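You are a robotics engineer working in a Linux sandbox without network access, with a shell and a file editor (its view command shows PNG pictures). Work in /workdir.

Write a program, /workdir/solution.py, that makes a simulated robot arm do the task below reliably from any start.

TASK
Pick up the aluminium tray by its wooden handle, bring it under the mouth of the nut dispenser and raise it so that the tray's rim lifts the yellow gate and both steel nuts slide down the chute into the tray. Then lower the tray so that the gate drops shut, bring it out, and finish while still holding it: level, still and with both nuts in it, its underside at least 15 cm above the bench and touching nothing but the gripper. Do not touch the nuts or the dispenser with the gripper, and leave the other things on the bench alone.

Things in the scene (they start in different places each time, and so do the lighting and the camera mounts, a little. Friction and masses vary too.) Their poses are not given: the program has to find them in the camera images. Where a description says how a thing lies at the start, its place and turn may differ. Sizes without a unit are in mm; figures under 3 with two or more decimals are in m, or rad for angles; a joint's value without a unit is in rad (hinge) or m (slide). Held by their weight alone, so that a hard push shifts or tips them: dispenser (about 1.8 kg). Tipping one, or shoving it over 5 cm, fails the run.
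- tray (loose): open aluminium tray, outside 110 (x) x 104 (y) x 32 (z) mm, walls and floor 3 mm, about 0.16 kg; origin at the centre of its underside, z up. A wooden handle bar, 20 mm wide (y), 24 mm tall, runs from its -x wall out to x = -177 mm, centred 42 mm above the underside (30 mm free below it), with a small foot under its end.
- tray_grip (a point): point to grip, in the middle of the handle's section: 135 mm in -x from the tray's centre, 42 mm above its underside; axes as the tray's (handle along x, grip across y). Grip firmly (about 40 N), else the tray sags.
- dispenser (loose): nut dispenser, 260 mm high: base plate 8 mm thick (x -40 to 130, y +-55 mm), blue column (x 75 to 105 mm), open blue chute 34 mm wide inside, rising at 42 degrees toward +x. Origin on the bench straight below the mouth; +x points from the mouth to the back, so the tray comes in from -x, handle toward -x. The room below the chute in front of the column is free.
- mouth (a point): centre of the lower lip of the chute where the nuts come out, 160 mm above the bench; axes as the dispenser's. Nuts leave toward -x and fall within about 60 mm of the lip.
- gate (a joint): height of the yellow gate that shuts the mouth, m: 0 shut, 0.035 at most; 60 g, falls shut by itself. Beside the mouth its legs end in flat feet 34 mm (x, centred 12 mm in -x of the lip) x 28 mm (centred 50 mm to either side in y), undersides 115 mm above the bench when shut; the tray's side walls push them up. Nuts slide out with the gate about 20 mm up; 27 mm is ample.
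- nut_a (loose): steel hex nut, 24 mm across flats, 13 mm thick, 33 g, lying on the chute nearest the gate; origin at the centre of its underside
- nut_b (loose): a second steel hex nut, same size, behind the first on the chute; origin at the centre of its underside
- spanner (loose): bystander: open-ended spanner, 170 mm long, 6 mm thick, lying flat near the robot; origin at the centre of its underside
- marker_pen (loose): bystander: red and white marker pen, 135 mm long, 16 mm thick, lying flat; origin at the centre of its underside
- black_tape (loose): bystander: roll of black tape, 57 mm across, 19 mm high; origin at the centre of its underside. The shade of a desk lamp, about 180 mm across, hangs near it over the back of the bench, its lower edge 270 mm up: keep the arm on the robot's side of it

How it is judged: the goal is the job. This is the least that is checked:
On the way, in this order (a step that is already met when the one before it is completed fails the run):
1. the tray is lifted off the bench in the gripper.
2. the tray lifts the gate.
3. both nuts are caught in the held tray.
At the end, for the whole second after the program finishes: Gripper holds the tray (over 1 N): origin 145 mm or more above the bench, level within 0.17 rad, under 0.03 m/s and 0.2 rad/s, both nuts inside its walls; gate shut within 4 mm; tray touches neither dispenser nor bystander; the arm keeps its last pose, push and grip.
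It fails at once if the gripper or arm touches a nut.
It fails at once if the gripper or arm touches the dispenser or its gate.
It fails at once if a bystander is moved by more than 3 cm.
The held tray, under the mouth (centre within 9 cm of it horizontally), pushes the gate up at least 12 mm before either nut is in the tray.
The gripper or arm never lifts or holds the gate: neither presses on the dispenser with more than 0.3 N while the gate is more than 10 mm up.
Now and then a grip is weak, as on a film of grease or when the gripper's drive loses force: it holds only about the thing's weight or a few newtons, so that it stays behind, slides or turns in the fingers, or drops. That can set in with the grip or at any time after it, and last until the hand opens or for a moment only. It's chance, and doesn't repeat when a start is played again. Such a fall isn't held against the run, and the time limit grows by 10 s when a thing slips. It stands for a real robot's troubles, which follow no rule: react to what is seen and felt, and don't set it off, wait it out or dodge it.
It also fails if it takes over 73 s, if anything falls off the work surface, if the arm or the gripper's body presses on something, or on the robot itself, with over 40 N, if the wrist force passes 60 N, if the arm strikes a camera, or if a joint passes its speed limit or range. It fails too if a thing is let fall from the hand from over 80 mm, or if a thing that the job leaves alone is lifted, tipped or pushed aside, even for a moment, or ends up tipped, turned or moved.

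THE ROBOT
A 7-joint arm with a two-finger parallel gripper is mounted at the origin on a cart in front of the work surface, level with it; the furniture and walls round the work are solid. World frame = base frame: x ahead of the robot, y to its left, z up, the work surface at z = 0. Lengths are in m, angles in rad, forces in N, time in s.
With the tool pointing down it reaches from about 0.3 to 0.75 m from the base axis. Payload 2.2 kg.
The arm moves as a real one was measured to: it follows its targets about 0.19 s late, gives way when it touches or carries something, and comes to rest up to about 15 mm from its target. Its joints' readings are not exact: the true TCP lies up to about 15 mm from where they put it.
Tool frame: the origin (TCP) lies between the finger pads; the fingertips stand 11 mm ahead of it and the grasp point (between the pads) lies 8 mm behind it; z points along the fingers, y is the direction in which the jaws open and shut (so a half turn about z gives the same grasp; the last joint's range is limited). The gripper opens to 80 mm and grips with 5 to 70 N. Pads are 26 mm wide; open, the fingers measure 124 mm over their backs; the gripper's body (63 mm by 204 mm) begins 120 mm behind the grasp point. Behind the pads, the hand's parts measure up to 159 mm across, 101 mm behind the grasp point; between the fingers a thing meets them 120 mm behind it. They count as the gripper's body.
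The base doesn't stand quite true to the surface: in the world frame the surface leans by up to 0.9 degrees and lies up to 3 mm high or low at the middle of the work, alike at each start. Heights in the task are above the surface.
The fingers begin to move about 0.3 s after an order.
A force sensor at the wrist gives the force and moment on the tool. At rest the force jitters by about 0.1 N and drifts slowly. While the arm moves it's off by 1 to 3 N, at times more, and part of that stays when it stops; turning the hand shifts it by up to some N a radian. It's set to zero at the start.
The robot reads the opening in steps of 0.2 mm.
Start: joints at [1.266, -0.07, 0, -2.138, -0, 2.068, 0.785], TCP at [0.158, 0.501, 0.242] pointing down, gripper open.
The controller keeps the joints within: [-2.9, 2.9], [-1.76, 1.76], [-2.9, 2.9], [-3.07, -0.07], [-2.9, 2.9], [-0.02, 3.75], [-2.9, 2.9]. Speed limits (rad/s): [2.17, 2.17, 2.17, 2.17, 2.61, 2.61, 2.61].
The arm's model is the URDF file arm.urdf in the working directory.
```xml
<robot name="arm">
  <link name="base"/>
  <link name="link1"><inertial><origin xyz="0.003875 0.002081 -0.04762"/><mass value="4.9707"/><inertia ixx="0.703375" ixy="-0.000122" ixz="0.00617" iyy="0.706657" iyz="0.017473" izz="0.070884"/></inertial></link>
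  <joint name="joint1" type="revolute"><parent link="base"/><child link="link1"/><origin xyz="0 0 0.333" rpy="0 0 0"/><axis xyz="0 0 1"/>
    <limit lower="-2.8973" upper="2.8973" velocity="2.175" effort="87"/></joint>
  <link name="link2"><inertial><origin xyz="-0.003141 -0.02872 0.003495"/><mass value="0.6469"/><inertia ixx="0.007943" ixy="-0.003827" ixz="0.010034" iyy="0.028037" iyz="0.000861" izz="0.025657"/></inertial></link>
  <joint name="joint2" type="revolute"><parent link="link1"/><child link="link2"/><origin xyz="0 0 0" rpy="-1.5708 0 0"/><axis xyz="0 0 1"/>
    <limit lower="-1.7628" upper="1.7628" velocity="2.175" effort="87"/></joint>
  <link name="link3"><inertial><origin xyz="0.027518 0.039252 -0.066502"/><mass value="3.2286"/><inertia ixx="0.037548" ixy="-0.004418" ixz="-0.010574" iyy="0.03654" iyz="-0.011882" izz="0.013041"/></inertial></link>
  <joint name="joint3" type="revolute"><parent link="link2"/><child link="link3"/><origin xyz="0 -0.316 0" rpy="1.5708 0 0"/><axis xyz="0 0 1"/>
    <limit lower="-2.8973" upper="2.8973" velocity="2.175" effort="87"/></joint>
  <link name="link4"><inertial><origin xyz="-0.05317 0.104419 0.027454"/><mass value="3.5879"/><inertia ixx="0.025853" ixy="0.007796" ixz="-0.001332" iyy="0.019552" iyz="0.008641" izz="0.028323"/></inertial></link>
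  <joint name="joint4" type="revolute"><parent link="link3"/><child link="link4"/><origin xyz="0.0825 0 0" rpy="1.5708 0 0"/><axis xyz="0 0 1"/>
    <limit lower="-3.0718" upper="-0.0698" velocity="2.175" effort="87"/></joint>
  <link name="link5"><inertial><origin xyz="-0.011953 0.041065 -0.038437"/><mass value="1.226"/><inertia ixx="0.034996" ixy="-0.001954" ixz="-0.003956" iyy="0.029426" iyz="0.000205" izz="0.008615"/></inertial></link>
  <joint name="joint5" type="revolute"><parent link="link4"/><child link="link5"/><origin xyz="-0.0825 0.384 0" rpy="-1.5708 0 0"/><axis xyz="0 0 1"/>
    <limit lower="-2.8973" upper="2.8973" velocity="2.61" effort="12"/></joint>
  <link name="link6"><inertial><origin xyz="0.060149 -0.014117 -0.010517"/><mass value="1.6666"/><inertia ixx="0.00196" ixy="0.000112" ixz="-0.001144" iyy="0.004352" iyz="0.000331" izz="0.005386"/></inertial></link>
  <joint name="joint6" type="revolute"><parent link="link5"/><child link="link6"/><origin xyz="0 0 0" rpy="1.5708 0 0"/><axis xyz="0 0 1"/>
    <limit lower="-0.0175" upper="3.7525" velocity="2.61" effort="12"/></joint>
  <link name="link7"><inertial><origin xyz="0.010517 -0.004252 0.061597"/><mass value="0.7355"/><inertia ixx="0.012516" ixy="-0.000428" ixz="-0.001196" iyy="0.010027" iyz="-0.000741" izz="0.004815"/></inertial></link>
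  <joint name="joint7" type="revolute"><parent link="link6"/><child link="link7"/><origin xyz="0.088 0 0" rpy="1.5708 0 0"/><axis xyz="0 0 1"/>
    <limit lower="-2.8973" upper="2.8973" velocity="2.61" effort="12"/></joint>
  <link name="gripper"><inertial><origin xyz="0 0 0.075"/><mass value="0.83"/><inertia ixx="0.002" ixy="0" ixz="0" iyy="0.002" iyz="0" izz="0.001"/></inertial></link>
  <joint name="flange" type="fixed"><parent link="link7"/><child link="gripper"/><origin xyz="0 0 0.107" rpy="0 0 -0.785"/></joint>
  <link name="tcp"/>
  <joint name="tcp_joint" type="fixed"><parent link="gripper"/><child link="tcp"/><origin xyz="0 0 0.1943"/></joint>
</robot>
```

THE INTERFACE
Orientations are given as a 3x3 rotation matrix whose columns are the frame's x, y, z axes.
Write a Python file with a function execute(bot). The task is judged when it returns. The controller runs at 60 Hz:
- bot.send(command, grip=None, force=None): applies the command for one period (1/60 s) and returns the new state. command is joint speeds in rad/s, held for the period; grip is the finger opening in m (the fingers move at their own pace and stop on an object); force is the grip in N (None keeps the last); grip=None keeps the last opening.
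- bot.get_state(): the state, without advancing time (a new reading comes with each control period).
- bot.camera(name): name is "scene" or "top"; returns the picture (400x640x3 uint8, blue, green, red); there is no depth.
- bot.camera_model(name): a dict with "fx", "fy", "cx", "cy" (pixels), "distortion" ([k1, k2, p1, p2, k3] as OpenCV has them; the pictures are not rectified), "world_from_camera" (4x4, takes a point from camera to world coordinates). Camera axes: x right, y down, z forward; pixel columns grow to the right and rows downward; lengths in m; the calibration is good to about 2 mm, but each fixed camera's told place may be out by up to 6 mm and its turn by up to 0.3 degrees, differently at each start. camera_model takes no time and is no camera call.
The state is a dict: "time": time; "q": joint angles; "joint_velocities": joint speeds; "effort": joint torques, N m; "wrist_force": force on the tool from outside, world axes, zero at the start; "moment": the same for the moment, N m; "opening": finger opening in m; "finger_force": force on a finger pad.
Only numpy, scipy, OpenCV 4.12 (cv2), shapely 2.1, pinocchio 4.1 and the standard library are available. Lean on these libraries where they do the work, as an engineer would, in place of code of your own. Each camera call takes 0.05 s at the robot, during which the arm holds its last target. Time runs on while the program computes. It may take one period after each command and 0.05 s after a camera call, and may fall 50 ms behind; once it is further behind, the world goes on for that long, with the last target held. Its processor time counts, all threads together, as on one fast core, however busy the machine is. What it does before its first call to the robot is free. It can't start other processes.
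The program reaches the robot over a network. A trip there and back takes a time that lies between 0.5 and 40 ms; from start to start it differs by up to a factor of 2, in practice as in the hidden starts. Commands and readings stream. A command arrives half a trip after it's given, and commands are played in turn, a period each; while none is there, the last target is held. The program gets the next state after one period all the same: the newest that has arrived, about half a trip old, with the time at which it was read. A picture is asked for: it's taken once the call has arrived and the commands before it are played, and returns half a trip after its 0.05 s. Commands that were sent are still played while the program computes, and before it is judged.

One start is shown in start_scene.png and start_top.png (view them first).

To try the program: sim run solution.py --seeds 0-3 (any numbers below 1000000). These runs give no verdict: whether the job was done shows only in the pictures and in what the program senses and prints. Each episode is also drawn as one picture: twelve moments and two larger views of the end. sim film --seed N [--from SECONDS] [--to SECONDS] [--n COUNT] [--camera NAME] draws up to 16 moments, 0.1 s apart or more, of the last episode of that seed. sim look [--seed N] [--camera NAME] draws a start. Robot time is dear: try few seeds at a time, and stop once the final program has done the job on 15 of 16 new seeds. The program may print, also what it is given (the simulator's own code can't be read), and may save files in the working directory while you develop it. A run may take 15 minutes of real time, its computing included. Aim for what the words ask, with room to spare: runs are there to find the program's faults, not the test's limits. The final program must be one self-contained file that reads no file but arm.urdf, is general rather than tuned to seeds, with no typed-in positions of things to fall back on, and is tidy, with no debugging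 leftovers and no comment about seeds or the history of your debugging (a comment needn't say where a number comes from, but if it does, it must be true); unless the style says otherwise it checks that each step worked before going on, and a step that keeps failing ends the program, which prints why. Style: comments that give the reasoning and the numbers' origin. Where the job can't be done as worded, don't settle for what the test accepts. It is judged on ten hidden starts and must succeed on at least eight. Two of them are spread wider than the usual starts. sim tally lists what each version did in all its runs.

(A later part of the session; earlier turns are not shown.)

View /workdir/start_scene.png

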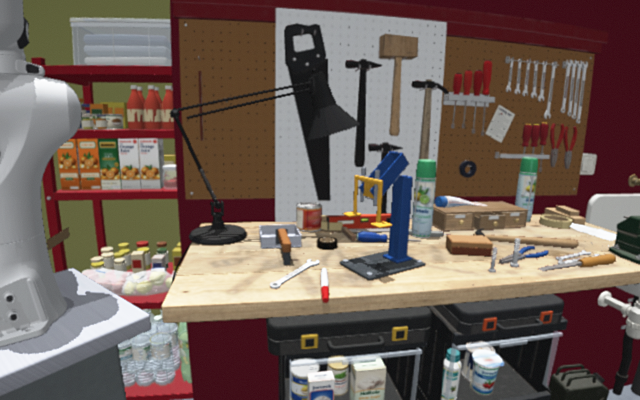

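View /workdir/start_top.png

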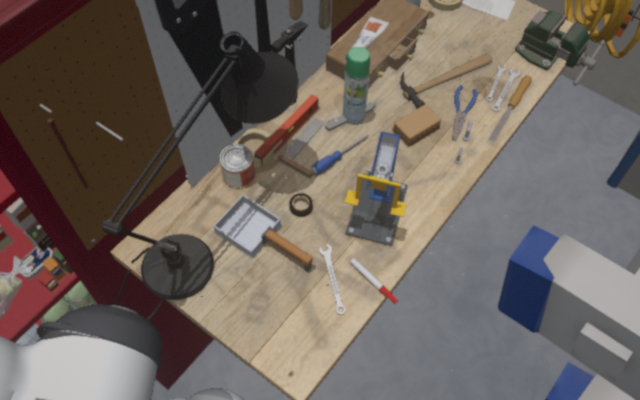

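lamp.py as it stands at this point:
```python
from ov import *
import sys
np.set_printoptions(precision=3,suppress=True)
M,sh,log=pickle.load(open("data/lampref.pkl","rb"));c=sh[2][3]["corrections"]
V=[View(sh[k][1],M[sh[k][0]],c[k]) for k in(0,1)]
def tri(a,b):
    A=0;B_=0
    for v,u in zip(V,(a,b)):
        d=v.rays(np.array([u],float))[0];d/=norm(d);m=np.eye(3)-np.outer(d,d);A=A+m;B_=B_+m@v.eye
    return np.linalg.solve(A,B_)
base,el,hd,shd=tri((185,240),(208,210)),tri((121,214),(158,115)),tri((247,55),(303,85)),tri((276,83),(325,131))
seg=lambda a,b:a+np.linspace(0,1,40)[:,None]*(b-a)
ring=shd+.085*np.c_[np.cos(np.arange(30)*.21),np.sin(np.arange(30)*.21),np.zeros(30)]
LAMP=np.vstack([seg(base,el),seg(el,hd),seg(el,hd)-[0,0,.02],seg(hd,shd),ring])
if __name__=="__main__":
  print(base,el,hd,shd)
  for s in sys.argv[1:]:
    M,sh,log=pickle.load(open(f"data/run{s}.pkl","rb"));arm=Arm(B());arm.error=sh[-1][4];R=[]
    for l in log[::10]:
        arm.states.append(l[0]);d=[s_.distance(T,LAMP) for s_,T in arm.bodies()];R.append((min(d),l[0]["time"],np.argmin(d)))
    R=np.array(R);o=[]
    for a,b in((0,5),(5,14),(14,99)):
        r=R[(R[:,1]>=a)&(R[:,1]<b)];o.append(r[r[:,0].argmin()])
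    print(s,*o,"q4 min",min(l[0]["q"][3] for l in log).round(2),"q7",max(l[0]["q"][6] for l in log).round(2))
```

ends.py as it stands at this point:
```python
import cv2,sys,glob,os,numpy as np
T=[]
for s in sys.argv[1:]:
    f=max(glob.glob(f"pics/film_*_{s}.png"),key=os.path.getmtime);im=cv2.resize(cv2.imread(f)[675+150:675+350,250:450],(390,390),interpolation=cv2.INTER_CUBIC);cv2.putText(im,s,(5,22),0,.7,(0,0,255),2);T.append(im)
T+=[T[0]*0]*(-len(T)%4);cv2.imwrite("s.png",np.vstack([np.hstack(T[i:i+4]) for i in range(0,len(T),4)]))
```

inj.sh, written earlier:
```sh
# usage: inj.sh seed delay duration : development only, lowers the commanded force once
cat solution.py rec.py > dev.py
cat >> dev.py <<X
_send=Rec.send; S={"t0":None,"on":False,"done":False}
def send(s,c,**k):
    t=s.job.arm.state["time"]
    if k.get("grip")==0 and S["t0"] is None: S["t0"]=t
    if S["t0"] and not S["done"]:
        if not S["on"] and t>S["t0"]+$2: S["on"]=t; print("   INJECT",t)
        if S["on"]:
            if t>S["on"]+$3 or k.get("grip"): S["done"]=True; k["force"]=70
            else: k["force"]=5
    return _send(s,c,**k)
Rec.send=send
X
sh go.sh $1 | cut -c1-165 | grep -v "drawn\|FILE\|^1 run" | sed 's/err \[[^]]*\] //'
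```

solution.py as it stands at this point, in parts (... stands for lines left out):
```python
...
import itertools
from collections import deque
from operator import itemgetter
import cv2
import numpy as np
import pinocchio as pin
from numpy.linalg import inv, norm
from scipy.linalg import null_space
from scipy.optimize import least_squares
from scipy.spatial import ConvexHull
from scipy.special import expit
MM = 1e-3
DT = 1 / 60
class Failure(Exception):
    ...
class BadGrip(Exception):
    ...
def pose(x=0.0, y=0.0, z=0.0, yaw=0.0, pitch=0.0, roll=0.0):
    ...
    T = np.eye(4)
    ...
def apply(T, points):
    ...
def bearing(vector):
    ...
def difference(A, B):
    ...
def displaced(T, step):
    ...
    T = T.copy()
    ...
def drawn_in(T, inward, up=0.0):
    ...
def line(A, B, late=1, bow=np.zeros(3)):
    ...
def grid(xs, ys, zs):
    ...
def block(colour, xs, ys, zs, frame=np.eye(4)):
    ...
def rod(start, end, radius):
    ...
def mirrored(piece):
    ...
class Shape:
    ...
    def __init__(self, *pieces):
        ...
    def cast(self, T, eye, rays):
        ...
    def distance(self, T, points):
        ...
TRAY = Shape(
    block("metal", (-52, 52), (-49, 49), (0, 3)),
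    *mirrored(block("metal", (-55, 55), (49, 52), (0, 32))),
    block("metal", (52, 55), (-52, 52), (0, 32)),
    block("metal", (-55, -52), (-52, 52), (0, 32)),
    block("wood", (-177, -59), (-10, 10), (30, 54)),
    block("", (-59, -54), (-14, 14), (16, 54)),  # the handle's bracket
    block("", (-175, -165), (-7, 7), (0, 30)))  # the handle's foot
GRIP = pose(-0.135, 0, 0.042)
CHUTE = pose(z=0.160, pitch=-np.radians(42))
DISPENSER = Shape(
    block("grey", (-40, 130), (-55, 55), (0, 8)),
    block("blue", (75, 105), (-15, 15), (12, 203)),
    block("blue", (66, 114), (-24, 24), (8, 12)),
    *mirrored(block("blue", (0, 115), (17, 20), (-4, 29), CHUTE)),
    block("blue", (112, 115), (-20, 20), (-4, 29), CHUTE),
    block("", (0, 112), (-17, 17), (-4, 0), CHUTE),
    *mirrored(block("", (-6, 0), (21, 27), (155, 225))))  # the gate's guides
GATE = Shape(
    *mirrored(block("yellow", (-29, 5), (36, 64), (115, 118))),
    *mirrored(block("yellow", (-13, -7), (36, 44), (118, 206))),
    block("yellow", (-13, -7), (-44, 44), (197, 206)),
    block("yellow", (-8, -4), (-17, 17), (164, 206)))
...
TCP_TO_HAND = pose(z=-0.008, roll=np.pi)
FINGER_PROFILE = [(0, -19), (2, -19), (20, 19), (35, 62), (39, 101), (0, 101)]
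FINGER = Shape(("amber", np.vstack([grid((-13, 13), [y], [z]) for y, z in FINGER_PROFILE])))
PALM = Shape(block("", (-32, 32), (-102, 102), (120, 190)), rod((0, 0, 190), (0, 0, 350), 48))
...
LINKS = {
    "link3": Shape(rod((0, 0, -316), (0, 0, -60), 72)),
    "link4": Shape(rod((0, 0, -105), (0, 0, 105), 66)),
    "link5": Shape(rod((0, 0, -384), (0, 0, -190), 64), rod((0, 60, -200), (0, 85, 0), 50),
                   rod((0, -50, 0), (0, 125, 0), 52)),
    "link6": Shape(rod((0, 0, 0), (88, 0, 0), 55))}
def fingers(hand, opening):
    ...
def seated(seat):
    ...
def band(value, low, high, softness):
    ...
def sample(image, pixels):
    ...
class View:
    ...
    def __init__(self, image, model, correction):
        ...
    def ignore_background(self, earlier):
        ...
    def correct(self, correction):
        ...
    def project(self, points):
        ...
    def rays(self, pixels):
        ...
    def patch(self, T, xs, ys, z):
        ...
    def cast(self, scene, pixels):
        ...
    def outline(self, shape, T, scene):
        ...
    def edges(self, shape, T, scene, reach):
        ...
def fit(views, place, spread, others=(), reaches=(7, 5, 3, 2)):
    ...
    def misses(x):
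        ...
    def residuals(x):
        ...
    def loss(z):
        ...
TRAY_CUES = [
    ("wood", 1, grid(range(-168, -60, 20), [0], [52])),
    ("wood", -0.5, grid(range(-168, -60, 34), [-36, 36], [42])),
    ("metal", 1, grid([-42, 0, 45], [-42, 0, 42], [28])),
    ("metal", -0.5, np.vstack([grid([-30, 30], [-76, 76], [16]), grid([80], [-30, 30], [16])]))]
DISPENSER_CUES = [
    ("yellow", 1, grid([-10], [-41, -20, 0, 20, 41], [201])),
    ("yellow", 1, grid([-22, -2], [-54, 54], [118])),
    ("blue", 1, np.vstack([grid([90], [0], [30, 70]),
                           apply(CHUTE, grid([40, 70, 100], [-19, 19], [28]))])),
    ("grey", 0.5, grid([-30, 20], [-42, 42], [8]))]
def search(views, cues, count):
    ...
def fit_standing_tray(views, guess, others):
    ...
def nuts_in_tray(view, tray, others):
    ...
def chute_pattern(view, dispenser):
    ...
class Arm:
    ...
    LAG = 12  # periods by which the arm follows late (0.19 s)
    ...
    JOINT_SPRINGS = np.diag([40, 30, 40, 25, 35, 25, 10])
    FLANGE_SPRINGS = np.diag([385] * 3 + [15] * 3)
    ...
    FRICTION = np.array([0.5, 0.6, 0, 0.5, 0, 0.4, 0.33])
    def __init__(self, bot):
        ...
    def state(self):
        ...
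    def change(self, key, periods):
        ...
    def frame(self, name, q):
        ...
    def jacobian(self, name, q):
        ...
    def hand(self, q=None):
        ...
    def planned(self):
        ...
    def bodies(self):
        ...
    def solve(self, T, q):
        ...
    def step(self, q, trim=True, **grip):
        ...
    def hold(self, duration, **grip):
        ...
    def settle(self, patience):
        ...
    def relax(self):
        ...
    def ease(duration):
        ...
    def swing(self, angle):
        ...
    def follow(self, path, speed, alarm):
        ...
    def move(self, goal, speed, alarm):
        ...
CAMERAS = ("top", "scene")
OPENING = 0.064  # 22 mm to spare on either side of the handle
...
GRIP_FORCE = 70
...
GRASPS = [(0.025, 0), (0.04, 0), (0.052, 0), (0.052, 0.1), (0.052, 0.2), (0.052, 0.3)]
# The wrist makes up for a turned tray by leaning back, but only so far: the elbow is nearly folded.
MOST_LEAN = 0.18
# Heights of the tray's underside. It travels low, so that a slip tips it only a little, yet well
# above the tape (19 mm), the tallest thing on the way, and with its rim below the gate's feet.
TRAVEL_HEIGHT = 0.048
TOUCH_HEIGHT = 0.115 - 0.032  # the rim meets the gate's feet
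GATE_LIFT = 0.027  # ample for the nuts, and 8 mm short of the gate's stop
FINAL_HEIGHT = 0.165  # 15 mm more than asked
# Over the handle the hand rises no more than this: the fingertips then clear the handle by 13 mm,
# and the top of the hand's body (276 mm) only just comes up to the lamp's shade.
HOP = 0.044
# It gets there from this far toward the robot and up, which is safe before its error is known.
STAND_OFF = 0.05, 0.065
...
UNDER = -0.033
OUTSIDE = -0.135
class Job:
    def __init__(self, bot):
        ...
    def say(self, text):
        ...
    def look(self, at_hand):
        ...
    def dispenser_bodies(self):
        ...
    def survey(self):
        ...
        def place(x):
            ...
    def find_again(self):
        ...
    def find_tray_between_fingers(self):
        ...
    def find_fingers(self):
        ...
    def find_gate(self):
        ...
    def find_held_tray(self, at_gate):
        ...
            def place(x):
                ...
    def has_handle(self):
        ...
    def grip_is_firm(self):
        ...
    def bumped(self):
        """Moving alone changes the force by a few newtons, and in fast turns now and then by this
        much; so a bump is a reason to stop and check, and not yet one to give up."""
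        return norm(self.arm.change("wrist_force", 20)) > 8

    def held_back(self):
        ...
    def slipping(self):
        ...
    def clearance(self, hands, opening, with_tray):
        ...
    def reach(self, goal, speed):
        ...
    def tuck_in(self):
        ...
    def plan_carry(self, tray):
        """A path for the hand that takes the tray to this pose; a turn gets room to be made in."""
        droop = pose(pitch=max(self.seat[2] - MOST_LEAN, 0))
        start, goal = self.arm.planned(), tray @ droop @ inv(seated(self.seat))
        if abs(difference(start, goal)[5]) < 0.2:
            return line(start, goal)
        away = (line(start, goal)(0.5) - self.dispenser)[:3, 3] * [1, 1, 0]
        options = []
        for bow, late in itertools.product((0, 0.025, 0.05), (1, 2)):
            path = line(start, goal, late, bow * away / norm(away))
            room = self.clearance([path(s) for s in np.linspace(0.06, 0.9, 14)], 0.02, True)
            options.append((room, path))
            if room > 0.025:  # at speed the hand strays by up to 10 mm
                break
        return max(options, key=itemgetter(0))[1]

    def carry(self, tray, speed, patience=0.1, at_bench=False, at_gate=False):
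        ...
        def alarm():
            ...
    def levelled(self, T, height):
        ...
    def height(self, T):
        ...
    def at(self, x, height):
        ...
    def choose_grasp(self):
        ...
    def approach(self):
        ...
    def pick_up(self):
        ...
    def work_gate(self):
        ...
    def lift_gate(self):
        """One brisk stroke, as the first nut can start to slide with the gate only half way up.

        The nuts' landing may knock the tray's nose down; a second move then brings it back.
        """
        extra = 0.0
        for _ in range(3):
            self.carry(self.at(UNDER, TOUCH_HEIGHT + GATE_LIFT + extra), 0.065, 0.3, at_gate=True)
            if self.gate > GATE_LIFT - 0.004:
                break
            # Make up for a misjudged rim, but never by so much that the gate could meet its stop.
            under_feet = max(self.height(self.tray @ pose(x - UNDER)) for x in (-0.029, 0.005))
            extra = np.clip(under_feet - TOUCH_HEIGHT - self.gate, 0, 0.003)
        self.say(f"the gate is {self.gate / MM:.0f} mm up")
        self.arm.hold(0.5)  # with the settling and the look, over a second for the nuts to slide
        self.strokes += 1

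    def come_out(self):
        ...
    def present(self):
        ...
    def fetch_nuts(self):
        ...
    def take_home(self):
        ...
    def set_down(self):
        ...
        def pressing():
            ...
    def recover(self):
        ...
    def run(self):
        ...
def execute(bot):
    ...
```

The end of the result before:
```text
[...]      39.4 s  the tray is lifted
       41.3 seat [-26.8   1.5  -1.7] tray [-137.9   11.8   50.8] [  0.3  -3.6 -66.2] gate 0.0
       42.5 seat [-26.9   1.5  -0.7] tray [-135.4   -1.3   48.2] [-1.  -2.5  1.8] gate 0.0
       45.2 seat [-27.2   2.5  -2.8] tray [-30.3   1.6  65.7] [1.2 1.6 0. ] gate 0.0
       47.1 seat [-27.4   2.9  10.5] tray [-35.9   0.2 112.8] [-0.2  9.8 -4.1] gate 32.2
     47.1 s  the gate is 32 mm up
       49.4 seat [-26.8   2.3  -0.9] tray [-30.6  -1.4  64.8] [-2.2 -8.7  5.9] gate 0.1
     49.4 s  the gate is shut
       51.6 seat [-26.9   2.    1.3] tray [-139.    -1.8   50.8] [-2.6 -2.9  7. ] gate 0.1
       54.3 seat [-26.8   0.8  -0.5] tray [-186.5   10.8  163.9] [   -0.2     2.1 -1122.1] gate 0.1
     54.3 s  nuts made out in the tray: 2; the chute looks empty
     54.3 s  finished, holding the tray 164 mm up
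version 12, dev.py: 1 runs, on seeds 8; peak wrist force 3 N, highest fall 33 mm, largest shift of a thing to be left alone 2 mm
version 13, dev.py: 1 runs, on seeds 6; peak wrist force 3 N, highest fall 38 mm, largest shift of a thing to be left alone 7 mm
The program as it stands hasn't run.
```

```bash
cd /workdir; python3 - <<'E'
s=open("solution.py").read()
def rep(a,b,n=1):
    global s
    assert s.count(a)==n,(a,s.count(a)); s=s.replace(a,b)
rep("GATE_LIFT = 0.027  # ample for the nuts, and 8 mm short of the gate's stop","GATE_LIFT = 0.026  # between the 20 mm that frees the nuts and the stop; the arm overshoots a little")
rep("GATE_LIFT - 0.004","GATE_LIFT - 0.003")
rep('''Moving alone changes the force by a few newtons, and in fast turns now and then by this
        much; so a bump is a reason to stop and check, and not yet one to give up.''','''Moving alone changed the force by up to 4 N, and in fast turns by up to 7 N; so a bump
        is a reason to stop and check, and not yet one to give up.''')
open("solution.py","w").write(s)
E
sh inj.sh 9 11.0 0.3 0; sim tally | tail -2;  python3 lamp.py 9
```

```text
seed 9: ran (53.77 s, 2.29 s of it while the program computed)
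  peaks (forces smoothed over 0.04 s; joint_speed as a share of its limit): {'wrist_N': 6.85, 'joint_speed': 0.58}
  printed:
       grasp [25.  0.  0. -0.  0. -0.]
       grasp [25.  0.  0. -0.  0. -0.]
       12.7 seat [-22.3   1.6 -12.3] tray [-210.   241.3   52.3] [   0.8  -15.5 1518.8] gate 0.0
     12.7 s  the tray is lifted
       15.5 seat [-22.4   2.4   8.2] tray [-136.2   -1.8   47.3] [-1.7 20.6 -7.3] gate 0.0
       18.3 seat [-23.    2.6  11.5] tray [-31.4   0.9  65.3] [ 2.1  6.8 -0.4] gate 0.0
       20.1 seat [-22.8   3.6  81.7] tray [-37.4   0.8 102.8] [ 5.  69.1 -0.1] gate 20.7
       INJECT 21.0917
       21.6 seat [-19.2  12.9 867.6] tray [-100.2    1.    39.3] [  3.2 782.7   2.8] gate 0.1
     21.6 s  the tray has slipped in the fingers: gripping anew
       23.0 seat [-16.3  16.9 898.8] tray [-104.8    0.8   50.7] [  0.2 716.8   5. ] gate 0.1
       24.3 seat [-15.8  17.2 896.3] tray [-137.6    0.5   50.2] [  0.1 714.2   4.2] gate 0.1
       25.4 seat [-15.7  17.2 897.2] tray [-137.5    0.2   49.8] [  0.9 714.    0.2] gate 0.1
       28.1 seat [-13.3  17.6 896.3] tray [-210.4  240.    47.2] [   1.2  718.6 1529.3] gate 0.1
       grasp [25. -0.  0.  0. -0.  0.]
       37.9 seat [-22.    0.9   2.6] tray [-210.   230.3   49.3] [   0.2    3.8 1517.5] gate 0.1
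     37.9 s  the tray is lifted
       40.7 seat [-22.3   2.4  16.3] tray [-136.1   -2.2   48.4] [-3.3 13.3 -6.5] gate 0.1
       43.5 seat [-23.    2.5  18.9] tray [-31.2  -0.6  65.3] [-1.6  5.5  1. ] gate 0.1
       45.3 seat [-22.5   2.3  29.4] tray [-34.9  -1.  110. ] [-0.2  8.6  0.9] gate 28.8
     45.3 s  the gate is 29 mm up
       47.6 seat [-22.7   2.7  22.4] tray [-31.1   0.8  66.2] [ 1.8 -4.9 -0.7] gate 0.1
     47.6 s  the gate is shut
       49.8 seat [-22.2   2.7  18.8] tray [-137.8    1.3   50.8] [ 4.3 -7.7 -3.6] gate 0.1
       52.2 seat [-21.1   0.8  19.9] tray [-185.2   -7.6  164.1] [   2.6    3.9 -816.2] gate 0.1
     52.2 s  nuts made out in the tray: 2; the chute looks empty
     52.2 s  finished, holding the tray 164 mm up
version 14, dev.py: 1 runs, on seeds 9; peak wrist force 7 N, highest fall 31 mm, largest shift of a thing to be left alone 11 mm
The program as it stands hasn't run.
[0.501 0.079 0.095] [0.421 0.14  0.34 ] [ 0.699 -0.091  0.416] [ 0.737 -0.137  0.296]
9 [0.075 3.5   0.   ] [0.054 8.2   0.   ] [ 0.04  27.783  0.   ] q4 min -2.65 q7 1.95
```

```bash
cd /workdir; python3 - <<'E'
s=open("solution.py").read()
a='''        droop = pose(pitch=max(self.seat[2] - MOST_LEAN, 0))
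        start, goal = self.arm.planned(), tray @ droop @ inv(seated(self.seat))
'''
assert a in s
s=s.replace(a,'''        # What the wrist cannot make up for is left as droop, with the nose at the height asked.
        droop = max(self.seat[2] - MOST_LEAN, 0)
        tray = tray @ pose(z=0.055 * np.sin(droop), pitch=droop)
        start, goal = self.arm.planned(), tray @ inv(seated(self.seat))
''')
open("solution.py","w").write(s)
E
awk 'length>100' solution.py; sed -n 316,375p solution.py; sim run solution.py --seeds 100-107 | grep -v "drawn\|printed"; sim tally | tail -1; python3 ends.py 100 101 102 103 104 105 106 107
```

View /workdir/s.png

```text

def fit(views, place, spread, others=(), reaches=(7, 5, 3, 2)):
    """Fit parameters x, expected within `spread` of zero, so that place(x) matches the pictures.

    place(x) gives the bodies [(shape, pose)]; `others` only hide things. Returns x and, for each
    body, the share of its visible outline that was found within a pixel.
    """
    spread = np.array(spread, float)
    x = np.zeros(len(spread))

    def misses(x):
        return [np.concatenate([((view.project(apply(T, points)) - at) * normals).sum(1)
                                for view, (points, at, normals, _) in zip(views, row)])
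                for (_, T), row in zip(place(x), seen)]

    def residuals(x):
        # The misses of neighbouring points are alike, so each counts as good to only 2 pixels.
        return np.r_[np.concatenate(misses(x)) / 2, x / spread]

    def loss(z):
        # Cauchy's loss for the edges, some of which are false; plain squares for the expectation.
        scale = (reach / 6) ** 2
        soft = 1 / (1 + z / scale)
        rho = np.array([-scale * np.log(soft), soft, np.zeros_like(z)])
        rho[0, -len(x):], rho[1, -len(x):] = z[-len(x):], 1
        return rho

    for reach in reaches:
        bodies = place(x)
        seen = [[view.edges(shape, T, [*bodies, *others], reach) for view in views]
                for shape, T in bodies]
        x = least_squares(residuals, x, loss=loss, x_scale=spread * 10, max_nfev=4).x
    return x, [np.sum(np.abs(miss) < 1) / max(sum(edges[3] for edges in row), 20)
               for miss, row in zip(misses(x), seen)]


# For the coarse search: (colour, weight, points). A negative weight marks where it must not be.
TRAY_CUES = [
    ("wood", 1, grid(range(-168, -60, 20), [0], [52])),
    ("wood", -0.5, grid(range(-168, -60, 34), [-36, 36], [42])),
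    ("metal", 1, grid([-42, 0, 45], [-42, 0, 42], [28])),
    ("metal", -0.5, np.vstack([grid([-30, 30], [-76, 76], [16]), grid([80], [-30, 30], [16])]))]
DISPENSER_CUES = [
    ("yellow", 1, grid([-10], [-41, -20, 0, 20, 41], [201])),
    ("yellow", 1, grid([-22, -2], [-54, 54], [118])),
    ("blue", 1, np.vstack([grid([90], [0], [30, 70]),
                           apply(CHUTE, grid([40, 70, 100], [-19, 19], [28]))])),
    ("grey", 0.5, grid([-30, 20], [-42, 42], [8]))]


def search(views, cues, count):
    """The `count` likeliest poses of a thing that stands on the bench, best first.

    The first cue is tried at every heading on the pixels of its colour in the top view.
    """
    top = views[0]
    anchor = cues[0][2].mean(0)
    rays = top.rays(np.argwhere(top.maps[cues[0][0]][::2, ::2] > 0.5)[:, ::-1] * 2.0)
    spots = top.eye + rays * (anchor[2] - top.eye[2]) / rays[:, 2:]
    spots = spots[np.abs(norm(spots[:, :2], axis=1) - 0.55) < 0.35]  # the arm's reach, and some
seed 100: ran (30.79 s, 1.08 s of it while the program computed)
  peaks (forces smoothed over 0.04 s; joint_speed as a share of its limit): {'wrist_N': 2.83, 'joint_speed': 0.58}
     13.2 s  the tray is lifted
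     22.6 s  the gate is 25 mm up
     24.9 s  the gate is shut
     29.3 s  nuts made out in the tray: 0; the chute looks empty
     29.3 s  finished, holding the tray 163 mm up; that both nuts are in it is not confirmed
seed 101: ran (30.69 s, 1.23 s of it while the program computed)
  peaks (forces smoothed over 0.04 s; joint_speed as a share of its limit): {'wrist_N': 3.22, 'joint_speed': 0.59}
     13.1 s  the tray is lifted
     22.2 s  the gate is 27 mm up
     24.4 s  the gate is shut
     29.2 s  nuts made out in the tray: 2; the chute looks empty
     29.2 s  finished, holding the tray 165 mm up
seed 102: ran (30.64 s, 1.21 s of it while the program computed)
  peaks (forces smoothed over 0.04 s; joint_speed as a share of its limit): {'wrist_N': 3.02, 'joint_speed': 0.62}
     13.0 s  the tray is lifted
     22.3 s  the gate is 28 mm up
     24.6 s  the gate is shut
     29.1 s  nuts made out in the tray: 2; the chute looks empty
     29.1 s  finished, holding the tray 166 mm up
seed 103: ran (30.16 s, 1.16 s of it while the program computed)
  peaks (forces smoothed over 0.04 s; joint_speed as a share of its limit): {'wrist_N': 3.28, 'joint_speed': 0.58}
     13.0 s  the tray is lifted
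     21.2 s  the gate is 24 mm up
     23.5 s  the gate is shut
     28.7 s  nuts made out in the tray: 1; the chute looks empty
     28.7 s  finished, holding the tray 165 mm up; that both nuts are in it is not confirmed
seed 104: ran (30.09 s, 1.27 s of it while the program computed)
  peaks (forces smoothed over 0.04 s; joint_speed as a share of its limit): {'wrist_N': 3.26, 'joint_speed': 0.58}
     12.8 s  the tray is lifted
     21.7 s  the gate is 26 mm up
     24.0 s  the gate is shut
     28.6 s  nuts made out in the tray: 2; the chute looks empty
     28.6 s  finished, holding the tray 165 mm up
seed 105: ran (31.32 s, 1.27 s of it while the program computed)
  peaks (forces smoothed over 0.04 s; joint_speed as a share of its limit): {'wrist_N': 3.18, 'joint_speed': 0.6}
     12.8 s  the tray is lifted
     21.8 s  the gate is 28 mm up
     24.1 s  the gate is shut
     25.5 s  stopped to look, as something felt wrong
     29.8 s  nuts made out in the tray: 2; the chute looks empty
     29.8 s  finished, holding the tray 166 mm up
seed 106: ran (30.01 s, 1.28 s of it while the program computed)
  peaks (forces smoothed over 0.04 s; joint_speed as a share of its limit): {'wrist_N': 2.82, 'joint_speed': 0.58}
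     12.9 s  the tray is lifted
     21.5 s  the gate is 28 mm up
     23.8 s  the gate is shut
     28.5 s  nuts made out in the tray: 2; the chute looks occupied
     28.5 s  finished, holding the tray 167 mm up
seed 107: ran (30.43 s, 1.18 s of it while the program computed)
  peaks (forces smoothed over 0.04 s; joint_speed as a share of its limit): {'wrist_N': 2.92, 'joint_speed': 0.58}
     12.9 s  the tray is lifted
     22.0 s  the gate is 24 mm up
     24.2 s  the gate is shut
     28.9 s  nuts made out in the tray: 0; the chute looks empty
     28.9 s  finished, holding the tray 164 mm up; that both nuts are in it is not confirmed
8 run
version 15, solution.py as it stands: 8 runs, on seeds 100-107; peak wrist force 3 N, highest fall 33 mm, largest shift of a thing to be left alone 0 mm
```

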